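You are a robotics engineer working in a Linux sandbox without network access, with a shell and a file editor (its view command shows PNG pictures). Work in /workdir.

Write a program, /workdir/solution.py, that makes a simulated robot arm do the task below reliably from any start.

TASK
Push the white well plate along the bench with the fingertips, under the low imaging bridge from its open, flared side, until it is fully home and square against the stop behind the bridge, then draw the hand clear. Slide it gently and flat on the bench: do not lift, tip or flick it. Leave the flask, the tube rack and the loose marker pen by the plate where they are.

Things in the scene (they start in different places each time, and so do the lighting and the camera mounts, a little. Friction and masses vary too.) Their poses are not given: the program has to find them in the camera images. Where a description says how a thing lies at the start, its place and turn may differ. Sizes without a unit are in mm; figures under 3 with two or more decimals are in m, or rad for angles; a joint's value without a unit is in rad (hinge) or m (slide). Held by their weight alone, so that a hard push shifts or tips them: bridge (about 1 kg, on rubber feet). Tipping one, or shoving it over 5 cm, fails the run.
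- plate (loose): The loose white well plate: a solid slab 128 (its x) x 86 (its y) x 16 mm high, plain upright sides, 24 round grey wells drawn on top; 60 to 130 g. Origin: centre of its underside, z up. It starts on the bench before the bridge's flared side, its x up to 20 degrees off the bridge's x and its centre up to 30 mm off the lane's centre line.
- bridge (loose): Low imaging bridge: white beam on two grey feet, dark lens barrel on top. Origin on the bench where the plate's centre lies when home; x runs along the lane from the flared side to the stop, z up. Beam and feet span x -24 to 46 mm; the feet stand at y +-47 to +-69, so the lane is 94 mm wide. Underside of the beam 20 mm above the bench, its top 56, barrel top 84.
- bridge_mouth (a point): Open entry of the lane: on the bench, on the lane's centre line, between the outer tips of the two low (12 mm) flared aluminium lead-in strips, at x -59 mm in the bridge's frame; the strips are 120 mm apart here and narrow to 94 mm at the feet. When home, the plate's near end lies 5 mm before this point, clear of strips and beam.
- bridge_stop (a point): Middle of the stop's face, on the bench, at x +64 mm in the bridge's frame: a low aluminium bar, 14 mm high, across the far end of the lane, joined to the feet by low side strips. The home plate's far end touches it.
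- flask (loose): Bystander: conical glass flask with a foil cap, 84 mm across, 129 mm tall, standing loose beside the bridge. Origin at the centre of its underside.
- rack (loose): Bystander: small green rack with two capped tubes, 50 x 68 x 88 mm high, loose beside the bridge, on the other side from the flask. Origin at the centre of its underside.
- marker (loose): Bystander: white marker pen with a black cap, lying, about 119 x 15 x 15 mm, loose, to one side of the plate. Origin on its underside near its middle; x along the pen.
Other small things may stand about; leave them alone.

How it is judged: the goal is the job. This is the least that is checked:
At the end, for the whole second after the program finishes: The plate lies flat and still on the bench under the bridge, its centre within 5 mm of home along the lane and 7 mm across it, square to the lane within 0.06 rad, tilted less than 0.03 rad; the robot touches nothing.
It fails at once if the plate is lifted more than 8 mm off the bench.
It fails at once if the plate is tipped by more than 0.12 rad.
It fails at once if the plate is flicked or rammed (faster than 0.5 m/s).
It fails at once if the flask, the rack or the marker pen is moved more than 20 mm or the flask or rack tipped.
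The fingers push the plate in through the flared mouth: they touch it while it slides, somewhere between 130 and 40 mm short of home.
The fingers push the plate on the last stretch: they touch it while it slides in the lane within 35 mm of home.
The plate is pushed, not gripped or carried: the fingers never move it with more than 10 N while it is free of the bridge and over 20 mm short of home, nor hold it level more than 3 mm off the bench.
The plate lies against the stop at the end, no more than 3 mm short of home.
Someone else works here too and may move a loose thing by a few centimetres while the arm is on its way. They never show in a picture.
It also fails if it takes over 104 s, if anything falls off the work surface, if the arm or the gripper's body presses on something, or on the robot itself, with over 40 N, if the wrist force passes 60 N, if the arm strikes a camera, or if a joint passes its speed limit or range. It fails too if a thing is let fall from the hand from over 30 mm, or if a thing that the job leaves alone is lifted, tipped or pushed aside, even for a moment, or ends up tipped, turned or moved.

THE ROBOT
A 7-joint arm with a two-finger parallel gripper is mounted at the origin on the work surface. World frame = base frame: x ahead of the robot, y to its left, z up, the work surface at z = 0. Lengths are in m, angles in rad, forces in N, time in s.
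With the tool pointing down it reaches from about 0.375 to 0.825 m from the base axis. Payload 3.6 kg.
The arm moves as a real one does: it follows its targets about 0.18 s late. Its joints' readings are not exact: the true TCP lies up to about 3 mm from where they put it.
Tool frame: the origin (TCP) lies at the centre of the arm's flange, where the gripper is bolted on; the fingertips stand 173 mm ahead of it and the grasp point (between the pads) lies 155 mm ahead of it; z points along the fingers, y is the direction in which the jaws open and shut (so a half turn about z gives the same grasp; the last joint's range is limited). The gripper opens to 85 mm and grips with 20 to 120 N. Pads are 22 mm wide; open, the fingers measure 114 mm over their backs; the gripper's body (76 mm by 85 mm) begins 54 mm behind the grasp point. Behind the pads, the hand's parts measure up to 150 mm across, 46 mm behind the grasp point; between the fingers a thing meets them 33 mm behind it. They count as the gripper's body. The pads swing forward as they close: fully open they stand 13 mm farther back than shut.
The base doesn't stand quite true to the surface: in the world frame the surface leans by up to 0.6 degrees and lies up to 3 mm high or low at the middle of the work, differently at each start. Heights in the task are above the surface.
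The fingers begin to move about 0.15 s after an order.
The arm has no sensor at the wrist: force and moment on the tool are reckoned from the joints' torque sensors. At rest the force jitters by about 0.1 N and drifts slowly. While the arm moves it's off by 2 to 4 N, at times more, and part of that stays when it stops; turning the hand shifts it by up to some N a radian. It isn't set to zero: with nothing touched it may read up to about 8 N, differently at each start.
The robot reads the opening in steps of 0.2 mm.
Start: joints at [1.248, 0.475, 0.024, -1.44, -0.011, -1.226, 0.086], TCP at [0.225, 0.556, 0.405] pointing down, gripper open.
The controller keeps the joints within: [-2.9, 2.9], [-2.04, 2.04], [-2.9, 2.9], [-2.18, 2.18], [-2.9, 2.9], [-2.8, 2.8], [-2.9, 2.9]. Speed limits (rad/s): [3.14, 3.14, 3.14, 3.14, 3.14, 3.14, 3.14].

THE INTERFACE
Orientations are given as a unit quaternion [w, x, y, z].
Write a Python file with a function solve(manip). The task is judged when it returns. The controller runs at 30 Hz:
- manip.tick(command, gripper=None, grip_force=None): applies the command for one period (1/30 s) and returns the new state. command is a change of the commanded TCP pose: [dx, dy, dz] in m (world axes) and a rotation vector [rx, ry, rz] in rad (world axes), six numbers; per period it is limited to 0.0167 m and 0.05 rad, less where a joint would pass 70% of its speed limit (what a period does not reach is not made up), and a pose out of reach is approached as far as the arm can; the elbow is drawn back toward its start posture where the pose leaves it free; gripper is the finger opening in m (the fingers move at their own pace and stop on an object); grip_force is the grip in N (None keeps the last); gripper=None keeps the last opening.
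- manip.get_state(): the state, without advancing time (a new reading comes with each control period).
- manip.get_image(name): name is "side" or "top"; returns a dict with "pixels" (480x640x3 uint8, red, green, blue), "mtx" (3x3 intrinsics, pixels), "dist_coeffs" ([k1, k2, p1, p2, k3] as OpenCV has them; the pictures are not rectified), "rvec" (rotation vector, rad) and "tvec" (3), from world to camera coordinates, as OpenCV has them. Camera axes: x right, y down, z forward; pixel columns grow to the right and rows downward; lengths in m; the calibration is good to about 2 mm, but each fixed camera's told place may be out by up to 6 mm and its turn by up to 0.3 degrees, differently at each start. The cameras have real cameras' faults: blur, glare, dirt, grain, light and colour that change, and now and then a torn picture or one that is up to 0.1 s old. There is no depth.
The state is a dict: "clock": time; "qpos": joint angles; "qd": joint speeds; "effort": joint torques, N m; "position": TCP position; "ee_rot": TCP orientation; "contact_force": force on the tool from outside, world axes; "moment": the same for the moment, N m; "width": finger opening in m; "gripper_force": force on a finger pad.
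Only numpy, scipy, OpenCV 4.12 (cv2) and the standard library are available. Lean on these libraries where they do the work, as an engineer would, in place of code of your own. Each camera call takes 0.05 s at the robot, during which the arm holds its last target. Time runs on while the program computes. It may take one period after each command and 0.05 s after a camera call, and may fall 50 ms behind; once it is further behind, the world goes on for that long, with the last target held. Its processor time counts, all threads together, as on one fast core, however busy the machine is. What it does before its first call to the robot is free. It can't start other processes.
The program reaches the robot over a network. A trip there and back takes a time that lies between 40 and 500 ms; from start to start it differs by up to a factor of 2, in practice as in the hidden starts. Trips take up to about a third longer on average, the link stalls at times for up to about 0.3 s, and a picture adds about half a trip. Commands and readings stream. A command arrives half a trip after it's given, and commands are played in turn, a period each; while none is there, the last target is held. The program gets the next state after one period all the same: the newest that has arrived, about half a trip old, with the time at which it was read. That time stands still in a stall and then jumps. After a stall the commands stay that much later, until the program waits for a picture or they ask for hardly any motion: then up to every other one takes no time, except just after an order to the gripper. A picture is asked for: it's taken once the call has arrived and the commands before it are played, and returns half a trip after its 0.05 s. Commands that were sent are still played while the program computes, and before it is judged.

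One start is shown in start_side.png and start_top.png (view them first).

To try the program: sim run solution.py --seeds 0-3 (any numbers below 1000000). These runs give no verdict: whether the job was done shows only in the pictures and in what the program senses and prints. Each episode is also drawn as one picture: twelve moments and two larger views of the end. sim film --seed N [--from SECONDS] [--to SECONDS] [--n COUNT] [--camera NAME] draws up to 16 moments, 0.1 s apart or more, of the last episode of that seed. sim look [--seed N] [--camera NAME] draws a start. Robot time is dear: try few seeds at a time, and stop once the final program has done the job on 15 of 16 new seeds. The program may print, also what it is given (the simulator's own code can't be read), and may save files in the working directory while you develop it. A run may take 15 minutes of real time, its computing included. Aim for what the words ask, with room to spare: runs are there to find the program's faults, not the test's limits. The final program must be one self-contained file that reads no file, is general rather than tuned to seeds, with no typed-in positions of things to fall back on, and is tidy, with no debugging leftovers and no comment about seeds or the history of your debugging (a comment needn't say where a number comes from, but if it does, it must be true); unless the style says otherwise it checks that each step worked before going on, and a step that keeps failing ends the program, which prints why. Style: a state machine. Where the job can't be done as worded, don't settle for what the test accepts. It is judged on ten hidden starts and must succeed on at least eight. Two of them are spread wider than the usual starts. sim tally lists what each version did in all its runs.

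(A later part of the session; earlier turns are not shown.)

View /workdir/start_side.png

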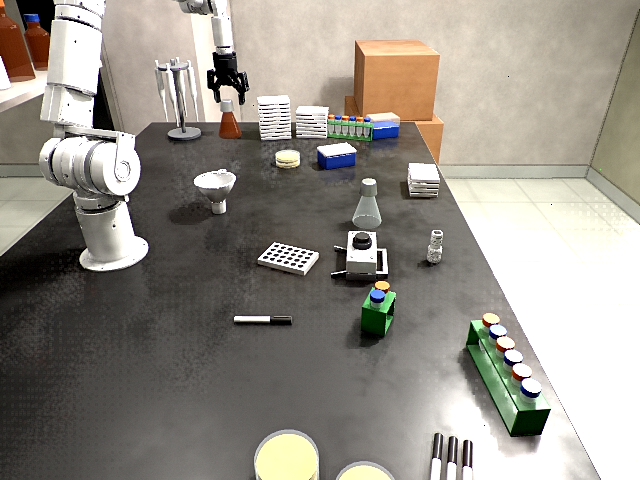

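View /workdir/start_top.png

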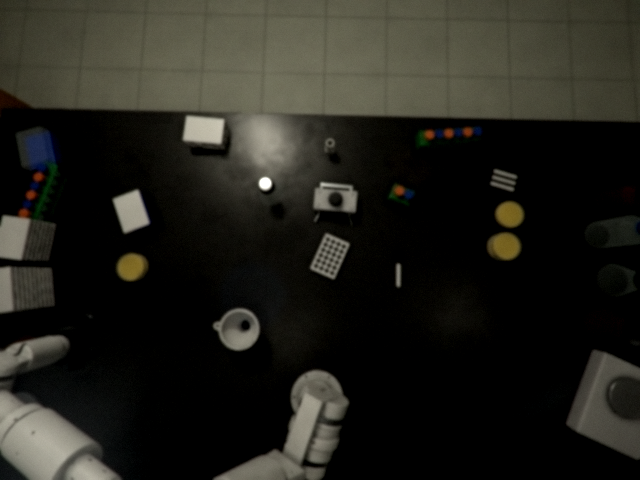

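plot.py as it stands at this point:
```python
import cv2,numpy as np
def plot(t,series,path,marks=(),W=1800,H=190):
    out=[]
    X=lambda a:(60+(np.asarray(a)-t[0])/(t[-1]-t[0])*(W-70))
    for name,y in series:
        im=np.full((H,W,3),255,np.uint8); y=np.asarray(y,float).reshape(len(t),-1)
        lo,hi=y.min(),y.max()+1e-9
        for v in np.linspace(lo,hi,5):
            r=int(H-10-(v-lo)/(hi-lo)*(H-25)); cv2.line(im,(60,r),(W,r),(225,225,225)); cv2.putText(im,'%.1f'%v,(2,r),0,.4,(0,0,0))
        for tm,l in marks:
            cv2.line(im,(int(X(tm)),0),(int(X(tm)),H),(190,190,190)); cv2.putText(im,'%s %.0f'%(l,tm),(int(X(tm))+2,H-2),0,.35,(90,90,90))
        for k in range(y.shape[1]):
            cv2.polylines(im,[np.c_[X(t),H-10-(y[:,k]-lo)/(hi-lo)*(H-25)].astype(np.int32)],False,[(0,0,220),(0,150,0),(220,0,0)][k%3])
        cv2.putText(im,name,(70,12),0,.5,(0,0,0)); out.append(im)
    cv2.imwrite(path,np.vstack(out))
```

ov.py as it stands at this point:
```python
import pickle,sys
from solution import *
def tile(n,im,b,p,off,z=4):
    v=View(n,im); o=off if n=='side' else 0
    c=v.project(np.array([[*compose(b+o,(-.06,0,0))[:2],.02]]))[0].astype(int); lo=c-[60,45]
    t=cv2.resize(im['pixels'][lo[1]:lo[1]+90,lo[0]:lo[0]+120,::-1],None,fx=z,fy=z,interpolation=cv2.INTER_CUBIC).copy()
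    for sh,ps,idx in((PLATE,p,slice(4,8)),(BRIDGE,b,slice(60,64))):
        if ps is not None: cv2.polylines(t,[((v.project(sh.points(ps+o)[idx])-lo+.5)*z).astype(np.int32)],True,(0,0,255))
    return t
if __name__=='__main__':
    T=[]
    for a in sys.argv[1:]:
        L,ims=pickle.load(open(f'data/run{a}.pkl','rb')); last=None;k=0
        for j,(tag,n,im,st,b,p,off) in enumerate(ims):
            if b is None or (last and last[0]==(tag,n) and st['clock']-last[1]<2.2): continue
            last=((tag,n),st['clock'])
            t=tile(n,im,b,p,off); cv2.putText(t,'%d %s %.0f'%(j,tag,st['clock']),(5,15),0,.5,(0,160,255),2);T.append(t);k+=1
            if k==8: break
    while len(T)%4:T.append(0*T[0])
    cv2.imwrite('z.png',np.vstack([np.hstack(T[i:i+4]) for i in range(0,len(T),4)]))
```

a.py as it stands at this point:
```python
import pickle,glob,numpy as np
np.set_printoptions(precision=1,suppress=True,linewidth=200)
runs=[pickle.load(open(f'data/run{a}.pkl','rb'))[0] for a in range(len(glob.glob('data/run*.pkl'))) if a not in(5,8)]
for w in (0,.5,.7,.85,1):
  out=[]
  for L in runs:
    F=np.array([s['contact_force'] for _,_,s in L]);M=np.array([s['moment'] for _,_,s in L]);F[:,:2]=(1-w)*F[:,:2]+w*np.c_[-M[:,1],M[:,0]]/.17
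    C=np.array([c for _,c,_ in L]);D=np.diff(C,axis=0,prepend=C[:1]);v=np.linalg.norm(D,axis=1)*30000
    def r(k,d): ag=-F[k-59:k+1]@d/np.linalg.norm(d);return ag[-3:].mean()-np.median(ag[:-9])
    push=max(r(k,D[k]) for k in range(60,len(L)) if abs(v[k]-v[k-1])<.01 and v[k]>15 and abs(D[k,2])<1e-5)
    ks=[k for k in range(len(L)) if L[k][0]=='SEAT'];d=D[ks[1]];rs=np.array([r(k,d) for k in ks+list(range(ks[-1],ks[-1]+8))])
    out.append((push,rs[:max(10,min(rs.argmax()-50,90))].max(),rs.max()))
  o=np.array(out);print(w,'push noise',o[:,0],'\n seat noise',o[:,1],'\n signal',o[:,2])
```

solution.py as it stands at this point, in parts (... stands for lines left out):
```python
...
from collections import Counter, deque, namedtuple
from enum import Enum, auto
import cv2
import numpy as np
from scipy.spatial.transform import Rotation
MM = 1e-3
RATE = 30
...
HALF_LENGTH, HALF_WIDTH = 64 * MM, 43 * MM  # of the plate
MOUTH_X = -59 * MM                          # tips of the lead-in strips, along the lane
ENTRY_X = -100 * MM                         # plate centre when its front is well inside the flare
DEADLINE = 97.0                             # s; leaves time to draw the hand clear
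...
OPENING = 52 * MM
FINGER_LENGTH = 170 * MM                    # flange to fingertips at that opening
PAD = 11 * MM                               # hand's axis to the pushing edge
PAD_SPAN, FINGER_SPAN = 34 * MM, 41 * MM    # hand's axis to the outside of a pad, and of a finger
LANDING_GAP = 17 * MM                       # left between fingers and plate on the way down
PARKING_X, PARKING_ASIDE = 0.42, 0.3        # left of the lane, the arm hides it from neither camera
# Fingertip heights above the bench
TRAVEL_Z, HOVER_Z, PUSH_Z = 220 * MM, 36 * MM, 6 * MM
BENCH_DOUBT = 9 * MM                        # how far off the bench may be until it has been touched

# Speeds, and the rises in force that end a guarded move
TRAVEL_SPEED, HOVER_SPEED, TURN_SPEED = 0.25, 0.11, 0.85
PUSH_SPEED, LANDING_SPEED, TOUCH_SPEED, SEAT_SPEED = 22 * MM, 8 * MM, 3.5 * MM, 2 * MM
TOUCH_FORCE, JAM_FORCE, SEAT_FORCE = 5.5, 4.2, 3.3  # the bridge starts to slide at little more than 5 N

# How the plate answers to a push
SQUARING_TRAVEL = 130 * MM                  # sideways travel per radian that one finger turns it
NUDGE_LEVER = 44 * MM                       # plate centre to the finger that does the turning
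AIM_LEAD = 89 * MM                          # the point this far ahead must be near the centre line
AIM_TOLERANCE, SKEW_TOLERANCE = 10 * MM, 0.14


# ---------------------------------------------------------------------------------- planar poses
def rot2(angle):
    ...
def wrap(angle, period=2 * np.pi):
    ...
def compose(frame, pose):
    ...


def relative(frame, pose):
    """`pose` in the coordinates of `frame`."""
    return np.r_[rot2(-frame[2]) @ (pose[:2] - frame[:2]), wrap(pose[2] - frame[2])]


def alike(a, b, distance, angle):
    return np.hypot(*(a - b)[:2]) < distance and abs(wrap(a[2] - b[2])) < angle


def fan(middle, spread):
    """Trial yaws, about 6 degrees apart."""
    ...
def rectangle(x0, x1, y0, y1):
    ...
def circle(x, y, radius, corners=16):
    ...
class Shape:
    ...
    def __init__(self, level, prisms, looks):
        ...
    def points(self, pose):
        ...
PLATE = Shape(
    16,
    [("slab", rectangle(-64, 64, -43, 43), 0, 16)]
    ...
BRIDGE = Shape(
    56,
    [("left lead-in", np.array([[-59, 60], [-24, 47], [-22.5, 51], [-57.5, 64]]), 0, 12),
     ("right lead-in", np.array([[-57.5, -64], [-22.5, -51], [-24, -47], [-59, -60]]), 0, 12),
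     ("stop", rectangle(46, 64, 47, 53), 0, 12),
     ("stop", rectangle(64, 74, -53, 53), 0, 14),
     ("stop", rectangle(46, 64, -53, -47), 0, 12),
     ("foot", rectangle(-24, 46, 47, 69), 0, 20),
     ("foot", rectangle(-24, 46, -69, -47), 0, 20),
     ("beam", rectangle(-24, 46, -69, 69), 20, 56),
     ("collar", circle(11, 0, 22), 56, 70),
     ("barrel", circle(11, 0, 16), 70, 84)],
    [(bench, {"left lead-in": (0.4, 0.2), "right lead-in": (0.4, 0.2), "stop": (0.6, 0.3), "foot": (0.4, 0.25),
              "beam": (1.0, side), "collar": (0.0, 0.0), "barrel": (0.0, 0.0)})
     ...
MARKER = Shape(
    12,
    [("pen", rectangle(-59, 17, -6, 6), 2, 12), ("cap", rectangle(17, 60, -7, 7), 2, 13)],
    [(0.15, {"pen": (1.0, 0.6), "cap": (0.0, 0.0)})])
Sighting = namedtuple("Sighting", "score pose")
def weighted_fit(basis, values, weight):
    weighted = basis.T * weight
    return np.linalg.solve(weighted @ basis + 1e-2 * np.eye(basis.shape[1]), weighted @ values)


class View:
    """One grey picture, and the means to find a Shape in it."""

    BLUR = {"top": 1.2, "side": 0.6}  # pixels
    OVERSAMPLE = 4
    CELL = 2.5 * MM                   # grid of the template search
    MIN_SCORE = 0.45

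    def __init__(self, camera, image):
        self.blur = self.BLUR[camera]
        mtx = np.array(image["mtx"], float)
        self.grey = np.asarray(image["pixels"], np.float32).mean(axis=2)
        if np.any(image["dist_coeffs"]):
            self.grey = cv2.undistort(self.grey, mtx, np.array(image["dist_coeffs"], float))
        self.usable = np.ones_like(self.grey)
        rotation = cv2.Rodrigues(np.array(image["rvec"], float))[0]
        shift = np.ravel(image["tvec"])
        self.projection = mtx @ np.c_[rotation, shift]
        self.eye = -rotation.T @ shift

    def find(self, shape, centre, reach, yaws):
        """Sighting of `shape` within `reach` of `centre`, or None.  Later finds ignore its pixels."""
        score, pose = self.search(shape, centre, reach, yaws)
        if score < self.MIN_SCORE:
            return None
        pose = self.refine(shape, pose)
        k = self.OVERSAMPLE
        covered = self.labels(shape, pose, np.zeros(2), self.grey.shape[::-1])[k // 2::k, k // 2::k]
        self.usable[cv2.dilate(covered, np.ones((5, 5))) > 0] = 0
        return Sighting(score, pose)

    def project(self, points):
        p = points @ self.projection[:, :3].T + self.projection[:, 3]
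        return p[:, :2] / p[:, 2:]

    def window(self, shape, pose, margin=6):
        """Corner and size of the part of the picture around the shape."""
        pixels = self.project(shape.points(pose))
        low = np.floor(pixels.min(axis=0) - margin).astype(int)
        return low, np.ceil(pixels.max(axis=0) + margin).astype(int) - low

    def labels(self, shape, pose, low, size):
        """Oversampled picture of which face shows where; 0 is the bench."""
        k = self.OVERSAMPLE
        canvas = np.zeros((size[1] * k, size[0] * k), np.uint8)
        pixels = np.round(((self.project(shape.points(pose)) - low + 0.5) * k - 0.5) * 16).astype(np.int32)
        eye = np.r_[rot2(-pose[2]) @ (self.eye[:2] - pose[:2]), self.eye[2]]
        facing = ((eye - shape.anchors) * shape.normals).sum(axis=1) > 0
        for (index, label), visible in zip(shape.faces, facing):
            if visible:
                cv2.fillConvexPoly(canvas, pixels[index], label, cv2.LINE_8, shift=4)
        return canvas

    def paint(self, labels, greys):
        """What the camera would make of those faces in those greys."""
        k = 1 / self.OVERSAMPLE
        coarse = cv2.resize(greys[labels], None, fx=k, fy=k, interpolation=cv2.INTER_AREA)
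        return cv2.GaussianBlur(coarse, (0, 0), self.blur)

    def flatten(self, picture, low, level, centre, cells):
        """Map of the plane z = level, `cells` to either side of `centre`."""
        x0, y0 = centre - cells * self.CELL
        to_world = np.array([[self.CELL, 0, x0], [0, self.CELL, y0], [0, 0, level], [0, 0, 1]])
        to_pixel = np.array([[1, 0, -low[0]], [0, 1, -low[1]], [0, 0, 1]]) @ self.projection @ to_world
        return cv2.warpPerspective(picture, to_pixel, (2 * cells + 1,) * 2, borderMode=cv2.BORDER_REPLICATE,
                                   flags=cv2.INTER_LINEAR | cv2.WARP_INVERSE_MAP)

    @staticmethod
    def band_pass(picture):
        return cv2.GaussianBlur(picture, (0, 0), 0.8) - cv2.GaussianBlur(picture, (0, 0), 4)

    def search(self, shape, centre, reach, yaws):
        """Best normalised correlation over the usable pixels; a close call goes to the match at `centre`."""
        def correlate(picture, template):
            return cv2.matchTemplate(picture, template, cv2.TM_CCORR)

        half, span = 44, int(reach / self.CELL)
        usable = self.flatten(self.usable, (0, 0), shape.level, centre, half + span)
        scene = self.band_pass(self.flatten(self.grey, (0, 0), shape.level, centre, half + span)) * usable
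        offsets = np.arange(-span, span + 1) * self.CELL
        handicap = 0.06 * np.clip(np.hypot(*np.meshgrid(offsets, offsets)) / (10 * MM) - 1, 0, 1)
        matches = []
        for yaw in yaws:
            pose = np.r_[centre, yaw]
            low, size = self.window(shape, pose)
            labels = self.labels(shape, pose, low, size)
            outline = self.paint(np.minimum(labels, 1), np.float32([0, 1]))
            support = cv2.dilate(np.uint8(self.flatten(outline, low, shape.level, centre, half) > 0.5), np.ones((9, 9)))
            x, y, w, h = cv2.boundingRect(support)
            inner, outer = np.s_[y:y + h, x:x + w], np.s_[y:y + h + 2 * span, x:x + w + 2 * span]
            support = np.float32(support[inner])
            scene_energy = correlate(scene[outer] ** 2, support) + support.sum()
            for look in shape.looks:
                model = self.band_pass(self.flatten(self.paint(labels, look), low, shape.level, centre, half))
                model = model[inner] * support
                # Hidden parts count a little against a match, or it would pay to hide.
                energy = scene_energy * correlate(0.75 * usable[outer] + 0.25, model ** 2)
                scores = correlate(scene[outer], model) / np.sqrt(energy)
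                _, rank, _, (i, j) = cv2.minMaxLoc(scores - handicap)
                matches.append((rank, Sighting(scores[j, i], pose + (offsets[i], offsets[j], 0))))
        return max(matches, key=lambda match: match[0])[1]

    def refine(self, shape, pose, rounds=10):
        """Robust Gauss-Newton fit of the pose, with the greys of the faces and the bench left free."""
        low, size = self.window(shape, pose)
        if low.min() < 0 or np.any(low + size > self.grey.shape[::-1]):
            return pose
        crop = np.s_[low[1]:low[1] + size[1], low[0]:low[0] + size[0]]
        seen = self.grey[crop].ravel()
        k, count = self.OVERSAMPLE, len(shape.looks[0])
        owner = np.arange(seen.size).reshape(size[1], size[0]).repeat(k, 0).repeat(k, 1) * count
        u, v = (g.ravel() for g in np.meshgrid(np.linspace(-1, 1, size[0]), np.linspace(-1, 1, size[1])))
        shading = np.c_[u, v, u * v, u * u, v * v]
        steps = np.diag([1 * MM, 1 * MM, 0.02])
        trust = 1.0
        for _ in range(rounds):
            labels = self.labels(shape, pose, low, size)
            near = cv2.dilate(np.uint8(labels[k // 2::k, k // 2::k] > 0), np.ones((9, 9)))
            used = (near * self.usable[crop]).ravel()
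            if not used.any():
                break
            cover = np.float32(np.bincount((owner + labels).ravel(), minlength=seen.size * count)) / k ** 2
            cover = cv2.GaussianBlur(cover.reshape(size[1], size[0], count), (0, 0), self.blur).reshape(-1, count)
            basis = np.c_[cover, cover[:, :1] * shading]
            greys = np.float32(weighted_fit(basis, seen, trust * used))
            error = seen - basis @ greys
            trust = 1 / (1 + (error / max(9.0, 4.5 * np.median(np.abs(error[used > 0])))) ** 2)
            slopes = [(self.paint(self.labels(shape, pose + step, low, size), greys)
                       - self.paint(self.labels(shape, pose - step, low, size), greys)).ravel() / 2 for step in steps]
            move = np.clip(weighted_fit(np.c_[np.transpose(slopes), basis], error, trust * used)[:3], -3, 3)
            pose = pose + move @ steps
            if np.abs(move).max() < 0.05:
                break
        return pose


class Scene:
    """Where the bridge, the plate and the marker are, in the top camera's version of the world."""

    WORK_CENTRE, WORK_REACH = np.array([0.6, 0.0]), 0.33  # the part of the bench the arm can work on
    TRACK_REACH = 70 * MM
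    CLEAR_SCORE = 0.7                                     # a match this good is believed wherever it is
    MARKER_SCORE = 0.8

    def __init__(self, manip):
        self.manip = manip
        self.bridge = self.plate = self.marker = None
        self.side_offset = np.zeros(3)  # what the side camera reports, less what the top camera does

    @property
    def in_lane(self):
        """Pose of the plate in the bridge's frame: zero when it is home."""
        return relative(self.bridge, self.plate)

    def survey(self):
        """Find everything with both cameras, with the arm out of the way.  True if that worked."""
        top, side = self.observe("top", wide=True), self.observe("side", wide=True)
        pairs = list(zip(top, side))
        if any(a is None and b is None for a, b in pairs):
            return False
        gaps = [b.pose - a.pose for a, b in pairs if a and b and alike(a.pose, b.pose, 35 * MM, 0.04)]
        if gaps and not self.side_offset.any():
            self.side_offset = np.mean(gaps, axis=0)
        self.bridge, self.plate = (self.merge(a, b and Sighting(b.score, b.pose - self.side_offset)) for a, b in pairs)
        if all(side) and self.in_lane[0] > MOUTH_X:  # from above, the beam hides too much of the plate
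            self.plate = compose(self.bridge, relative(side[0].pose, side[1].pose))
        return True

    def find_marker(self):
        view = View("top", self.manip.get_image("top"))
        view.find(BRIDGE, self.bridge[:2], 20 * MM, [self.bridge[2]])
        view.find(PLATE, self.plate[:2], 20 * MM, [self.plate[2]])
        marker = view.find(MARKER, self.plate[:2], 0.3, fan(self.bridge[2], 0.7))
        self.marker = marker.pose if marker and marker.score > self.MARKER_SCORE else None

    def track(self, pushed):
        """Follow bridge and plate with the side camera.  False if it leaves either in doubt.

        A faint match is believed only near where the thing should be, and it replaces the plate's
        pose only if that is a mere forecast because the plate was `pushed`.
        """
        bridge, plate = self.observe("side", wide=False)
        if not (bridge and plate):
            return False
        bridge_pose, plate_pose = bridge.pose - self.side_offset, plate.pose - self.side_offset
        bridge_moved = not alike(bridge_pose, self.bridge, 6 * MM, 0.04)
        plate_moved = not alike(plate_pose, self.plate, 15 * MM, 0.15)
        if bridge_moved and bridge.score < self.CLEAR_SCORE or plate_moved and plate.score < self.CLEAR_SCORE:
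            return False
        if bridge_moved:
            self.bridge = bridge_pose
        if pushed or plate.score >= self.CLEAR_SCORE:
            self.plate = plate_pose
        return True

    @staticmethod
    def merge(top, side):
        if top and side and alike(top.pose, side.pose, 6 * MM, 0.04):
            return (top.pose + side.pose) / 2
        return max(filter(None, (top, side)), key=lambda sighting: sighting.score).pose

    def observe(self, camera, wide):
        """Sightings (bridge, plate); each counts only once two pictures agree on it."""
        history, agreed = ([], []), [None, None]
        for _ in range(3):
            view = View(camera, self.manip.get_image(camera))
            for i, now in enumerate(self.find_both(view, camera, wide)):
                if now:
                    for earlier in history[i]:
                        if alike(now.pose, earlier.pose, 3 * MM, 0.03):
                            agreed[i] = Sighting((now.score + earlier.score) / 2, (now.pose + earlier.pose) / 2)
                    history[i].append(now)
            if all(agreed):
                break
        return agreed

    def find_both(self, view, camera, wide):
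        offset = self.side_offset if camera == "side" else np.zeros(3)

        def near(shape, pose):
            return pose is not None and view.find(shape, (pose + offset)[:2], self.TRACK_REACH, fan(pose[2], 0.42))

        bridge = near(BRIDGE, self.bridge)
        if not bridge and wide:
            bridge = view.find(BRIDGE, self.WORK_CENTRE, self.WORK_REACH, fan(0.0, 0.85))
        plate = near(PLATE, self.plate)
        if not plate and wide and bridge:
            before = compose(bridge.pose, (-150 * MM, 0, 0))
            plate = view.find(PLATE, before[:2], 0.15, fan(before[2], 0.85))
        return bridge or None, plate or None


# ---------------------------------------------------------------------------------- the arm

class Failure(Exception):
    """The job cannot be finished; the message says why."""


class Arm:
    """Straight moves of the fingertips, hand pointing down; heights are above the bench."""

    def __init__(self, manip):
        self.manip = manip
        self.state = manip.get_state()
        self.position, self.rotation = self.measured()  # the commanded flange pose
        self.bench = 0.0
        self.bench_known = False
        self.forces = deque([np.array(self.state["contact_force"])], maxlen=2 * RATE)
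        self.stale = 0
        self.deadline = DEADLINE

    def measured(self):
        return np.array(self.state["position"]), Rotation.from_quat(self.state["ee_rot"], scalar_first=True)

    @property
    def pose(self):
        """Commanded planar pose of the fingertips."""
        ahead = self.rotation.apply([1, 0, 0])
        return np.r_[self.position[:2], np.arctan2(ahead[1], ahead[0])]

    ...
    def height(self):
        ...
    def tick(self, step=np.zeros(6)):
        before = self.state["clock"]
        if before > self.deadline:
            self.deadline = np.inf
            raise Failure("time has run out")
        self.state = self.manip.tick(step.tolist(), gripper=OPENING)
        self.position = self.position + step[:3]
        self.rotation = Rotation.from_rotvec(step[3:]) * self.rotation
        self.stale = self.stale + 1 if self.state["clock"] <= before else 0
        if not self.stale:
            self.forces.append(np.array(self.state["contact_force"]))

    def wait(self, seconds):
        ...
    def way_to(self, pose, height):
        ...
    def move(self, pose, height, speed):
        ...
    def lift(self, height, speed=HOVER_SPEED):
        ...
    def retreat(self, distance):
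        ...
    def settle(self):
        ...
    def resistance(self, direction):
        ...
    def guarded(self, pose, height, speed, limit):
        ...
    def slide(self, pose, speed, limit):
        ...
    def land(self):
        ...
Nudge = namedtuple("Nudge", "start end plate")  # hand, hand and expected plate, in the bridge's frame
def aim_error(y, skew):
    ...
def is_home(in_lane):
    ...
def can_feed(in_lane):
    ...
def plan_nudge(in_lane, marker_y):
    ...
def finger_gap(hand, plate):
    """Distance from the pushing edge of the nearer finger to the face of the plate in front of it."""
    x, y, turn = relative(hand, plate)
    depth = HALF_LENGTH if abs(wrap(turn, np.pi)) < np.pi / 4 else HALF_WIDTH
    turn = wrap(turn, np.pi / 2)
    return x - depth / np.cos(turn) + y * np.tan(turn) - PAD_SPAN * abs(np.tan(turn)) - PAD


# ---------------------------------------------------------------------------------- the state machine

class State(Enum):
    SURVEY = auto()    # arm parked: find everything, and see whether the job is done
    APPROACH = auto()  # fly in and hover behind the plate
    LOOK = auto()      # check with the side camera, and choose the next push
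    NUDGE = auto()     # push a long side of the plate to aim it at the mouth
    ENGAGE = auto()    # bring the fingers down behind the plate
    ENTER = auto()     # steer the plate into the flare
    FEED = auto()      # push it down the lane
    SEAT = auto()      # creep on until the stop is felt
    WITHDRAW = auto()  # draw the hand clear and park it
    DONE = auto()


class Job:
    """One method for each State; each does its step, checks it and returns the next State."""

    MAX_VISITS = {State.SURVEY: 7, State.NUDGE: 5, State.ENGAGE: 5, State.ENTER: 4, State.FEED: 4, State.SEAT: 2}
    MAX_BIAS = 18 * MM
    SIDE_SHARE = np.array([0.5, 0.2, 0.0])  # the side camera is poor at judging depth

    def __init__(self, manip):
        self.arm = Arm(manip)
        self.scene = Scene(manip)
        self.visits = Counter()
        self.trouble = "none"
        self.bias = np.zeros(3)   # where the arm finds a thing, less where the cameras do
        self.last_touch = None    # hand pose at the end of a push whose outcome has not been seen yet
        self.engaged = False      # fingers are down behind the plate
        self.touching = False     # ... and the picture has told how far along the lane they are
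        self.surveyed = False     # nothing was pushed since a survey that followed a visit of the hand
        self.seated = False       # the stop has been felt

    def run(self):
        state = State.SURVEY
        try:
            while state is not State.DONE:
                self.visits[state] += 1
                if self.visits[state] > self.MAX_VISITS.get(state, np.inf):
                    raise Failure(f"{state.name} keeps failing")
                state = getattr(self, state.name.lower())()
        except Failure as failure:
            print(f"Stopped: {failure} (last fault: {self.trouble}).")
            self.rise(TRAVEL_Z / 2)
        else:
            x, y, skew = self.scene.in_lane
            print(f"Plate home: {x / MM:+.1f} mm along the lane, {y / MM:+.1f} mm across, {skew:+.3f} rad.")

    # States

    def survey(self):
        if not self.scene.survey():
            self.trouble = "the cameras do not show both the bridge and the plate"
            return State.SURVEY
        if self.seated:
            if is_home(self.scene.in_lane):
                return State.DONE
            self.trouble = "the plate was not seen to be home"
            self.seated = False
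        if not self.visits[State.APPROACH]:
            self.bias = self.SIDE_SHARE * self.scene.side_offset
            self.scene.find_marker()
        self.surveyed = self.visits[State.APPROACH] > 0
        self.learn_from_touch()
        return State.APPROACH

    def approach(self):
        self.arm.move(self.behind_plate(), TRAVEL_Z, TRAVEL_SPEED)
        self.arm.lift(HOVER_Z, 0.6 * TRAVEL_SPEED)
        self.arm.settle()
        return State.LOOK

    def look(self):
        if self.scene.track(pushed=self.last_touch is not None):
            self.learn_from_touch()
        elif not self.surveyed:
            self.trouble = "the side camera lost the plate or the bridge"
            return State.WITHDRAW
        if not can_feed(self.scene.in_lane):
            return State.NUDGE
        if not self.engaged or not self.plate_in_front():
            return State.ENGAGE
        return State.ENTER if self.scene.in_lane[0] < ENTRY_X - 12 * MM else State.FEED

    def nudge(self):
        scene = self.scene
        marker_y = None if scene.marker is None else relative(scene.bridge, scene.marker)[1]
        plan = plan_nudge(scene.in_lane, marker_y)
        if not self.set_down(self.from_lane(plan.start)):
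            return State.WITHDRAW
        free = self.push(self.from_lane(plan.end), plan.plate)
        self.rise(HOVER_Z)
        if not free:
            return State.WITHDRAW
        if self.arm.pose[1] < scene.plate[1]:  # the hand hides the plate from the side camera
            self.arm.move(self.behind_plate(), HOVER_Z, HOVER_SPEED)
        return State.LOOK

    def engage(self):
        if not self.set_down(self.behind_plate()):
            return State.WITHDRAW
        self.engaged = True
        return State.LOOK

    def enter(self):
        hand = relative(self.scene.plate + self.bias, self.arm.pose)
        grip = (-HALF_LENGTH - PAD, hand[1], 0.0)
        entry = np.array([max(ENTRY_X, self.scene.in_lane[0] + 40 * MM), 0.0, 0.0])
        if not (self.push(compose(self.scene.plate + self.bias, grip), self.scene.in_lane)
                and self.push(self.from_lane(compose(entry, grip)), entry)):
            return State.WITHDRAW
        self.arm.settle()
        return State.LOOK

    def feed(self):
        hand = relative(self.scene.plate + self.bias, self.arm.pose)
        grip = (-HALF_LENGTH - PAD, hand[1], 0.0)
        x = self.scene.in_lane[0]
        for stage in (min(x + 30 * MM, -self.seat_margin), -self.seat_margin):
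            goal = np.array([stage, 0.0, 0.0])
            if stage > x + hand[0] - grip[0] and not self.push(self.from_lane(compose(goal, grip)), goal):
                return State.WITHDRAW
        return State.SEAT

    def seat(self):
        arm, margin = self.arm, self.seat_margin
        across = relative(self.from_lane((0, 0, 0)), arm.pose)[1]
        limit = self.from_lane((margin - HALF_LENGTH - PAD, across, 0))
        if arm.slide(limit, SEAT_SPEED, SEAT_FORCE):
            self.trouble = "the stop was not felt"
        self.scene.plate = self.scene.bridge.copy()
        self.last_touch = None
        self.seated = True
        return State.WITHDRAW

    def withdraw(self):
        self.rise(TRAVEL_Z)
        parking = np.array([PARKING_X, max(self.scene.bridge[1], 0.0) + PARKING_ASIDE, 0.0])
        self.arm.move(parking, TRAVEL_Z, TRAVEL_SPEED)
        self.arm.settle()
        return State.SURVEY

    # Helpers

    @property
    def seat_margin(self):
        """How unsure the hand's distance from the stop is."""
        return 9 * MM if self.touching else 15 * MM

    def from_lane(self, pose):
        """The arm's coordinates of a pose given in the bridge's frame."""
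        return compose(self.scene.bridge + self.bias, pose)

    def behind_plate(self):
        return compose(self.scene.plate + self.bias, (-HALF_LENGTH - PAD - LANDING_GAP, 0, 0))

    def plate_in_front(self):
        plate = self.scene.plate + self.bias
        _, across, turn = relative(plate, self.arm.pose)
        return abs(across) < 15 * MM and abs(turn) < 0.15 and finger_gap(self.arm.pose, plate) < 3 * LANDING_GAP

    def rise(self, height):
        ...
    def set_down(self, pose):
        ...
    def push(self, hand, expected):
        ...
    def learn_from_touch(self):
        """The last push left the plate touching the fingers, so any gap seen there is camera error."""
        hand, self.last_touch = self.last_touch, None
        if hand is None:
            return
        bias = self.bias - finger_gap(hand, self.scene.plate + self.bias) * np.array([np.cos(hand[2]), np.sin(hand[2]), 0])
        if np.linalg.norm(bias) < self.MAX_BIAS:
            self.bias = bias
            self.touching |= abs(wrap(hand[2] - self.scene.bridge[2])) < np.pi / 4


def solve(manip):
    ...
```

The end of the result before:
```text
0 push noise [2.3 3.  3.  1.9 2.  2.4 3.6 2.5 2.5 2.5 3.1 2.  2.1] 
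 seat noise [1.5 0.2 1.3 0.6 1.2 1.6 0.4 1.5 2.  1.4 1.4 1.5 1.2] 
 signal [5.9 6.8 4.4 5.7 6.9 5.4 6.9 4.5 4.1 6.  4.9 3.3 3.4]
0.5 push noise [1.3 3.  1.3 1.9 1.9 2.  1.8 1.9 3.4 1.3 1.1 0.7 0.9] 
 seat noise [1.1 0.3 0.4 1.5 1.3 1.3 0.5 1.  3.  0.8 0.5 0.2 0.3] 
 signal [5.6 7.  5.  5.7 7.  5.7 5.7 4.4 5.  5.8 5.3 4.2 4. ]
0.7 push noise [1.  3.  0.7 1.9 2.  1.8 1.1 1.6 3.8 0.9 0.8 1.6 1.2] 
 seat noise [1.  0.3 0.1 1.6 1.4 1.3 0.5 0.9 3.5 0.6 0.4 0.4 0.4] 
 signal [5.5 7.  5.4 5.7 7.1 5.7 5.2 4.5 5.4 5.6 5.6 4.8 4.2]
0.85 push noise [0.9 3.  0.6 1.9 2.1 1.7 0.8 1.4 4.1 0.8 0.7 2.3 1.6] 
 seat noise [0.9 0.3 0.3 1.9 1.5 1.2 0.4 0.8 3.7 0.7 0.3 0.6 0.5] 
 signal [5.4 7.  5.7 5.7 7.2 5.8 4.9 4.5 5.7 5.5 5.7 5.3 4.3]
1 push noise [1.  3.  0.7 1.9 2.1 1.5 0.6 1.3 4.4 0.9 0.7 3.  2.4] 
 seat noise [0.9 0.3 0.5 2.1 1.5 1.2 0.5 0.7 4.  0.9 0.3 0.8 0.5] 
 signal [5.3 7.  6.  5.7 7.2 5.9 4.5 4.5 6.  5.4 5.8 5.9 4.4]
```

```bash
cd /workdir; cat > a.py <<'E'
import pickle,numpy as np,cv2
from plot import plot
from ov import *
L,ims=pickle.load(open('data/run10.pkl','rb'))
k=[j for j in range(len(L)) if L[j][0] in('ENTER','FEED','SEAT')];L=L[k[0]:k[-1]+25];t=np.arange(len(L))/30
yaw=ims[-1][4][2];R=np.array([[np.cos(yaw),np.sin(yaw),0],[-np.sin(yaw),np.cos(yaw),0],[0,0,1]])
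F=np.array([s['contact_force'] for _,_,s in L])@R.T;M=np.array([s['moment'] for _,_,s in L])@R.T
P=(np.array([s['position'] for _,_,s in L])-[*ims[-1][4][:2],.17])@R.T*1000
mk=[(t[k],L[k][0]) for k in range(len(L)) if k==0 or L[k][0]!=L[k-1][0]]
plot(t,[('F',F-np.median(F,0)),('M',(M-np.median(M,0))/.17),('x',P[:,0]),('yz',P[:,1:])],'z.png',mk,W=1440,H=150)
a=[x for x in ims if x[1]=='top'][-1];b=ims[-1]
cv2.imwrite('z.png',np.vstack([cv2.imread('z.png'),np.hstack([tile(x[1],x[2],*x[4:],z=6) for x in(a,b)])]))
E
python3 a.py
```

View /workdir/z.png

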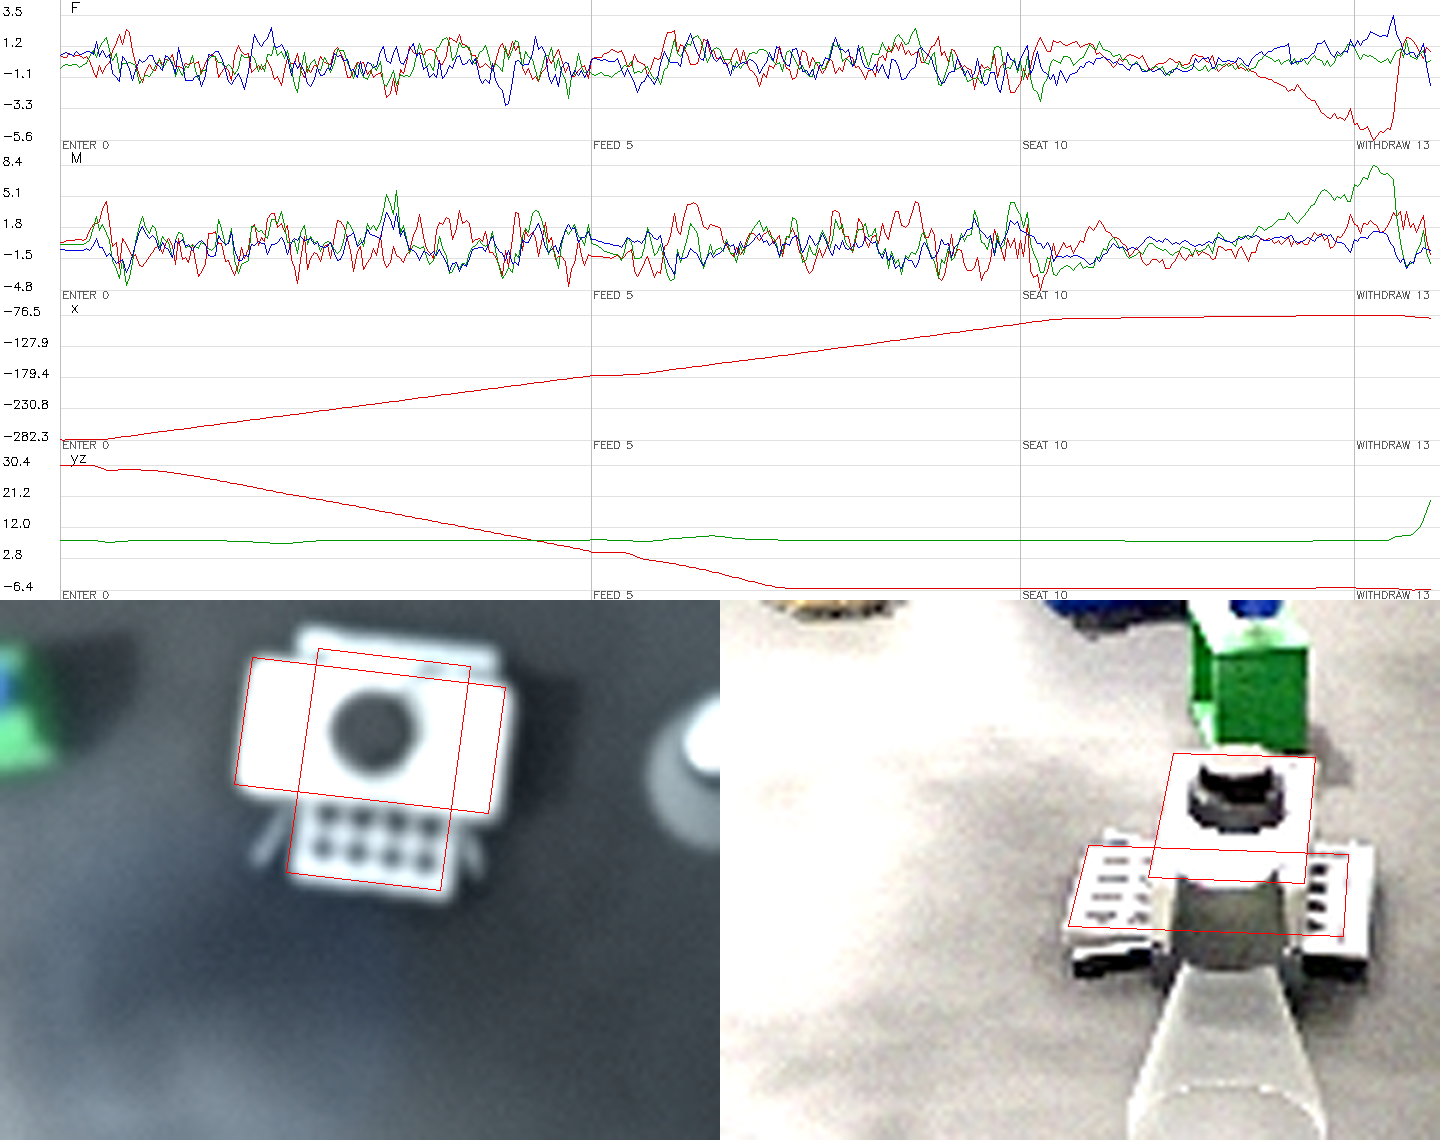

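```bash
cd /workdir; python3 - <<'E'
s=open('solution.py').read()
def rep(a,b):
    global s
    assert s.count(a)==1,a
    s=s.replace(a,b)
def between(a,b,new):
    global s
    i=s.index(a);j=s.index(b,i);s=s[:i]+new+s[j:]
rep('deque([np.array(self.state["contact_force"])]','deque([self.tip_force()]')
rep('self.forces.append(np.array(self.state["contact_force"]))','self.forces.append(self.tip_force())')
rep('''    @property
    def pose(self):''','''    def tip_force(self):
        """Force on the fingertips.  Their moment about the flange gives a second reading of its level part."""
        force, moment = np.array(self.state["contact_force"]), self.state["moment"]
        force[:2] = (force[:2] + np.array([-moment[1], moment[0]]) / FINGER_LENGTH) / 2
        return force

    @property
    def pose(self):''')
between("TOUCH_FORCE, JAM_FORCE","\n# How the plate","TOUCH_FORCE, JAM_FORCE, SEAT_FORCE = 5.5, 3.2, 2.4  # a few newtons are enough to slide the bridge\nFIRM_FORCE, FIRM_TRAVEL = 4.5, 1.5 * MM             # limits of the last press that squares the plate\n")
between("    def seat(self):","        self.scene.plate = self.scene.bridge.copy()",'''    def seat(self):
        arm = self.arm
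        across = relative(self.from_lane((0, 0, 0)), arm.pose)[1]
        limit = self.from_lane((self.seat_doubt - HALF_LENGTH - PAD, across, 0))
        if arm.slide(limit, SEAT_SPEED, SEAT_FORCE):
            self.trouble = "the stop was not felt"
        elif arm.resistance(heading_of(limit)) < FIRM_FORCE:
            arm.guarded(compose(arm.pose, (FIRM_TRAVEL, 0, 0)), PUSH_Z, SEAT_SPEED, FIRM_FORCE)
            arm.wait(0.2)
''')
rep('''def alike(''','''def heading_of(pose):
    return np.array([np.cos(pose[2]), np.sin(pose[2]), 0.0])


def alike(''')
rep("* np.array([np.cos(hand[2]), np.sin(hand[2]), 0])","* heading_of(hand)")
between("    def enter(self):","    def seat(self):",'''    def enter(self):
        behind, now = self.pushing_spot(), self.scene.in_lane
        for goal in (now, np.array([max(ENTRY_X, now[0] + 40 * MM), 0.0, 0.0])):
            if not self.push(self.from_lane(compose(goal, behind)), goal):
                return State.WITHDRAW
        self.arm.settle()
        return State.LOOK

    def feed(self):
        behind, creep_from = self.pushing_spot(), -self.seat_doubt - 3 * MM
        for x in (min(self.scene.in_lane[0] + 30 * MM, creep_from), creep_from):
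            goal = np.array([x, 0.0, 0.0])
            hand = self.from_lane(compose(goal, behind))
            if relative(self.arm.pose, hand)[0] > 1 * MM and not self.push(hand, goal):
                return State.WITHDRAW
        return State.SEAT

''')
between("    @property\n    def seat_margin","    def from_lane",'''    @property
    def seat_doubt(self):
        """How unsure the hand's distance from the stop is."""
        return 6 * MM if self.ranged else 13 * MM

''')
rep("    def plate_in_front(self):",'''    def pushing_spot(self):
        """Where on the plate's near end the hand bears, in the plate's frame."""
        return -HALF_LENGTH - PAD, relative(self.scene.plate + self.bias, self.arm.pose)[1], 0.0

    def plate_in_front(self):''')
rep("        self.touching = False     # ... and the picture has told how far along the lane they are\n","        self.ranged = False       # a push from behind has shown the bias along the lane\n")
rep("self.touching |=","self.ranged |=")
rep("self.seated = False       # the stop has been felt","self.seated = False       # the last push should have left the plate home")
rep('''        A faint match is believed only near where the thing should be, and it replaces the plate's
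        pose only if that is a mere forecast because the plate was `pushed`.''','''        A faint match is believed only near where the thing should be.  It corrects the plate's pose
        only if that is a mere forecast because the plate was `pushed`, and then only in part.''')
rep('''        if pushed or plate.score >= self.CLEAR_SCORE:
            self.plate = plate_pose
''','''        if plate.score >= self.CLEAR_SCORE:
            self.plate = plate_pose
        elif pushed:
            self.plate = self.plate + (1.0, 0.5, 0.5) * (plate_pose - self.plate)
''')
open('solution.py','w').write(s)
E
cat solution.py tail.py > dev.py; for s in 10 20-26; do sim run dev.py --seeds $s | grep -v -E "APPROACH|ENTER|FEED|drawn|printed|ENGAGE|WITHDRAW"; done
```

```text
seed 10: ran (49.56 s, 2.86 s of it while the program computed)
  peaks (forces smoothed over 0.04 s; joint_speed as a share of its limit): {'wrist_N': 20.34, 'joint_speed': 0.35}
      3.2 SURVEY   rel [-171.   -20.6   13.6] B [636.  -52.5 -12.4] bias [-1.   2.9] bench 0.0  [-2.  14.6  0.1]
     10.1 LOOK     rel [-171.2  -20.1   13.5] B [636.  -52.5 -12.4] bias [-1.   2.9] bench 0.0  
     22.5 NUDGE    rel [-162.6    5.9    2.1] B [636.  -52.5 -12.4] bias [-1.   2.9] bench 2.6  
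     23.7 LOOK     rel [-160.8    6.8   -0. ] B [636.  -52.5 -12.4] bias [-1.5  0.6] bench 2.6  
     27.7 LOOK     rel [-160.8    6.8   -0. ] B [636.  -52.5 -12.4] bias [-1.5  0.6] bench 2.6  
     32.9 LOOK     rel [-100.6   -1.6   -0.8] B [636.  -52.5 -12.4] bias [-0.5  0.3] bench 2.6  
     42.6 SEAT     rel [0. 0. 0.] B [636.  -52.5 -12.4] bias [-0.5  0.3] bench 2.6  
     48.1 SURVEY   rel [-1.2  0.2  0.9] B [639.3 -53.4 -12.7] bias [-0.5  0.3] bench 2.6  [-2.  14.6  0.1]
    Plate home: -1.2 mm along the lane, +0.2 mm across, +0.016 rad.
    log 15
1 run
seed 20: ran (60.96 s, 3.71 s of it while the program computed)
  peaks (forces smoothed over 0.04 s; joint_speed as a share of its limit): {'wrist_N': 12.77, 'joint_speed': 0.47}
      2.7 SURVEY   rel [-171.7  -26.1   19.7] B [638.3 -64.    0.9] bias [-0.  -0.3] bench 0.0  [-0.1 -1.5  0. ]
      8.9 LOOK     rel [-171.   -26.2   19.8] B [638.3 -64.    0.9] bias [-0.  -0.3] bench 0.0  
     22.1 NUDGE    rel [-158.7   10.8    3.5] B [638.3 -64.    0.9] bias [-0.  -0.3] bench 2.5  
     23.1 LOOK     rel [-160.6    6.4    8.1] B [638.3 -64.    0.9] bias [-0.2  7.5] bench 2.5  
     30.2 NUDGE    rel [-164.9   -6.6    2.4] B [638.3 -64.    0.9] bias [-0.2  7.5] bench 2.5  
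     31.2 LOOK     rel [-164.9   -4.3    2.4] B [638.3 -64.    0.9] bias [-0.1  5.2] bench 2.5  
     37.7 LOOK     rel [-164.9   -4.4    2.5] B [638.3 -64.    0.9] bias [-0.1  5.2] bench 2.5  
     43.2 LOOK     rel [-98.1   2.    0.9] B [638.3 -64.    0.9] bias [-1.5  5.2] bench 2.5  
     53.2 SEAT     rel [0. 0. 0.] B [638.3 -64.    0.9] bias [-1.5  5.2] bench 2.5  
     59.5 SURVEY   rel [2.1 1.3 0.3] B [640.3 -63.1   1. ] bias [-1.5  5.2] bench 2.5  [-0.1 -1.5  0. ]
    Plate home: +2.1 mm along the lane, +1.3 mm across, +0.005 rad.
    log 19
seed 21: ran (46.21 s, 3.22 s of it while the program computed)
  peaks (forces smoothed over 0.04 s; joint_speed as a share of its limit): {'wrist_N': 14.1, 'joint_speed': 0.4}
      2.6 SURVEY   rel [-168.3   29.7  -16. ] B [611.2 103.1 -14. ] bias [-4.7 -2.7] bench 0.0  [ -9.4 -13.6  -0.1]
      8.7 LOOK     rel [-167.6   30.7  -16.2] B [611.2 103.1 -14. ] bias [-4.7 -2.7] bench 0.0  
     19.4 NUDGE    rel [-156.3   -3.3   -1.2] B [611.2 103.1 -14. ] bias [-4.7 -2.7] bench 2.2  
     20.2 LOOK     rel [-157.7    2.4   -4.8] B [611.2 103.1 -14. ] bias [ -6.8 -10.9] bench 2.2  
     25.7 LOOK     rel [-157.8    2.5   -4.9] B [611.2 103.1 -14. ] bias [ -6.8 -10.9] bench 2.2  
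     30.3 LOOK     rel [-98.   -2.1  -0.7] B [611.2 103.1 -14. ] bias [ -8.4 -10.5] bench 2.2  
     39.8 SEAT     rel [0. 0. 0.] B [611.2 103.1 -14. ] bias [ -8.4 -10.5] bench 2.2  
     44.8 SURVEY   rel [-0.2 -0.1  1. ] B [613.4 101.9 -14.5] bias [ -8.4 -10.5] bench 2.2  [ -9.4 -13.6  -0.1]
    Plate home: -0.2 mm along the lane, -0.1 mm across, +0.017 rad.
    log 17
seed 22: ran (52.03 s, 3.08 s of it while the program computed)
  peaks (forces smoothed over 0.04 s; joint_speed as a share of its limit): {'wrist_N': 17.78, 'joint_speed': 0.52}
      2.9 SURVEY   rel [-172.1   30.8   13.2] B [654.1 -40.7   5.3] bias [-0.7  1. ] bench 0.0  [-1.3  4.8 -0.1]
      9.8 LOOK     rel [-172.1   31.3   13.2] B [654.1 -40.7   5.3] bias [-0.7  1. ] bench 0.0  
     22.1 NUDGE    rel [-182.     0.3    0. ] B [654.1 -40.7   5.3] bias [-0.7  1. ] bench -0.4  
     23.1 LOOK     rel [-184.    -1.5   -0.9] B [654.1 -40.7   5.3] bias [-0.8  2.5] bench -0.4  
     28.9 LOOK     rel [-184.    -1.5   -0.9] B [654.1 -40.7   5.3] bias [-0.8  2.5] bench -0.4  
     34.9 LOOK     rel [-102.    -1.1   -0.4] B [654.1 -40.7   5.3] bias [1.4 2.7] bench -0.4  
     45.0 SEAT     rel [0. 0. 0.] B [654.1 -40.7   5.3] bias [1.4 2.7] bench -0.4  
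     50.6 SURVEY   rel [ 0.1 -1.2  0.2] B [656.2 -41.1   5. ] bias [1.4 2.7] bench -0.4  [-1.3  4.8 -0.1]
    Plate home: +0.1 mm along the lane, -1.2 mm across, +0.003 rad.
    log 18
seed 23: ran (46.06 s, 3.07 s of it while the program computed)
  peaks (forces smoothed over 0.04 s; joint_speed as a share of its limit): {'wrist_N': 13.0, 'joint_speed': 0.55}
      2.8 SURVEY   rel [-167.6   20.9  -11.6] B [610.2 -49.1 -13.4] bias [-4.4  0.8] bench 0.0  [-8.9  4.1  0.5]
      9.1 LOOK     rel [-167.    20.5  -11.7] B [610.2 -49.1 -13.4] bias [-4.4  0.8] bench 0.0  
     19.1 NUDGE    rel [-159.1   -3.5   -1.1] B [610.2 -49.1 -13.4] bias [-4.4  0.8] bench 3.1  
     20.1 LOOK     rel [-157.7   -6.1   -0.4] B [610.2 -49.1 -13.4] bias [-3.7  3.8] bench 3.1  
     25.8 LOOK     rel [-157.7   -6.1   -0.4] B [610.2 -49.1 -13.4] bias [-3.7  3.8] bench 3.1  
     30.5 LOOK     rel [-102.2   -0.9   -0.6] B [610.2 -49.1 -13.4] bias [-1.3  3.3] bench 3.1  
     39.4 SEAT     rel [0. 0. 0.] B [610.2 -49.1 -13.4] bias [-1.3  3.3] bench 3.1  
     44.6 SURVEY   rel [ 0.4 -0.  -0. ] B [610.  -49.4 -13.6] bias [-1.3  3.3] bench 3.1  [-8.9  4.1  0.5]
    Plate home: +0.4 mm along the lane, -0.0 mm across, -0.000 rad.
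    log 16
seed 24: ran (60.08 s, 3.67 s of it while the program computed)
  peaks (forces smoothed over 0.04 s; joint_speed as a share of its limit): {'wrist_N': 16.14, 'joint_speed': 0.44}
      2.9 SURVEY   rel [-166.8    2.6  -16.3] B [ 613.1 -123.1    0. ] bias [ 1.7 -3.9] bench 0.0  [  3.5 -19.7   0.2]
      8.6 LOOK     rel [-166.6    2.2  -16.2] B [ 613.1 -123.1    0. ] bias [ 1.7 -3.9] bench 0.0  
     22.3 NUDGE    rel [-172.5   20.2   -8.3] B [ 613.1 -123.1    0. ] bias [ 1.7 -3.9] bench -0.3  
     23.4 LOOK     rel [-172.9   21.6   -9. ] B [ 613.1 -123.1    0. ] bias [ 1.7 -5.1] bench -0.3  
     30.5 NUDGE    rel [-166.1   -0.4    0. ] B [ 613.1 -123.1    0. ] bias [ 1.7 -5.1] bench -0.3  
     31.6 LOOK     rel [-165.7    1.9    0.5] B [ 613.1 -123.1    0. ] bias [ 1.8 -7.6] bench -0.3  
     37.5 LOOK     rel [-165.7    1.9    0.4] B [ 613.1 -123.1    0. ] bias [ 1.8 -7.6] bench -0.3  
     42.7 LOOK     rel [-103.2    1.3    0.2] B [ 613.1 -123.1    0. ] bias [ 5.  -7.6] bench -0.3  
     52.7 SEAT     rel [0. 0. 0.] B [ 613.1 -123.1    0. ] bias [ 5.  -7.6] bench -0.3  
     58.6 SURVEY   rel [ 1.2  0.2 -0.6] B [ 613.  -123.9    0.4] bias [ 5.  -7.6] bench -0.3  [  3.5 -19.7   0.2]
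    Plate home: +1.2 mm along the lane, +0.2 mm across, -0.010 rad.
    log 22
seed 25: ran (51.86 s, 3.17 s of it while the program computed)
  peaks (forces smoothed over 0.04 s; joint_speed as a share of its limit): {'wrist_N': 18.85, 'joint_speed': 0.33}
      3.2 SURVEY   rel [-187.4  -14.9   11.1] B [ 614.7 -206.4   -4. ] bias [2.1 2.2] bench 0.0  [ 4.2 10.8 -0.5]
     10.8 LOOK     rel [-187.4  -14.6   11. ] B [ 614.7 -206.4   -4. ] bias [2.1 2.2] bench 0.0  
     22.8 NUDGE    rel [-180.4    6.4    1.8] B [ 614.7 -206.4   -4. ] bias [2.1 2.2] bench 3.0  
     23.9 LOOK     rel [-178.3    6.1    0.4] B [ 614.7 -206.4   -4. ] bias [2.  1.5] bench 3.0  
     28.1 LOOK     rel [-178.3    6.2    0.4] B [ 614.7 -206.4   -4. ] bias [2.  1.5] bench 3.0  
     34.1 LOOK     rel [-100.8   -1.5    0. ] B [ 614.7 -206.4   -4. ] bias [2.9 1.4] bench 3.0  
     44.1 SEAT     rel [0. 0. 0.] B [ 614.7 -206.4   -4. ] bias [2.9 1.4] bench 3.0  
     50.4 SURVEY   rel [-0.9 -0.7 -0.4] B [ 616.3 -206.4   -3.7] bias [2.9 1.4] bench 3.0  [ 4.2 10.8 -0.5]
    Plate home: -0.9 mm along the lane, -0.7 mm across, -0.007 rad.
    log 21
seed 26: ran (47.94 s, 2.92 s of it while the program computed)
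  peaks (forces smoothed over 0.04 s; joint_speed as a share of its limit): {'wrist_N': 18.44, 'joint_speed': 0.34}
      2.6 SURVEY   rel [-159.7    2.7  -13.4] B [593.2 -77.8   7. ] bias [ 3.1 -1. ] bench 0.0  [ 6.2 -4.9  0.4]
      9.3 LOOK     rel [-159.5    2.3  -13.3] B [593.2 -77.8   7. ] bias [ 3.1 -1. ] bench 0.0  
     22.3 NUDGE    rel [-164.5   17.3   -6.7] B [593.2 -77.8   7. ] bias [ 3.1 -1. ] bench -0.7  
     23.2 LOOK     rel [-164.    15.7   -7.5] B [593.2 -77.8   7. ] bias [2.9 1. ] bench -0.7  
     26.7 LOOK     rel [-164.    15.6   -7.5] B [593.2 -77.8   7. ] bias [2.9 1. ] bench -0.7  
     31.8 LOOK     rel [-104.6    1.3   -0.6] B [593.2 -77.8   7. ] bias [7.8 1.6] bench -0.7  
     41.3 SEAT     rel [0. 0. 0.] B [593.2 -77.8   7. ] bias [7.8 1.6] bench -0.7  
     46.6 SURVEY   rel [0.2 0.2 0.1] B [594.1 -77.5   7.1] bias [7.8 1.6] bench -0.7  [ 6.2 -4.9  0.4]
    Plate home: +0.2 mm along the lane, +0.2 mm across, +0.001 rad.
    log 20
7 run
```

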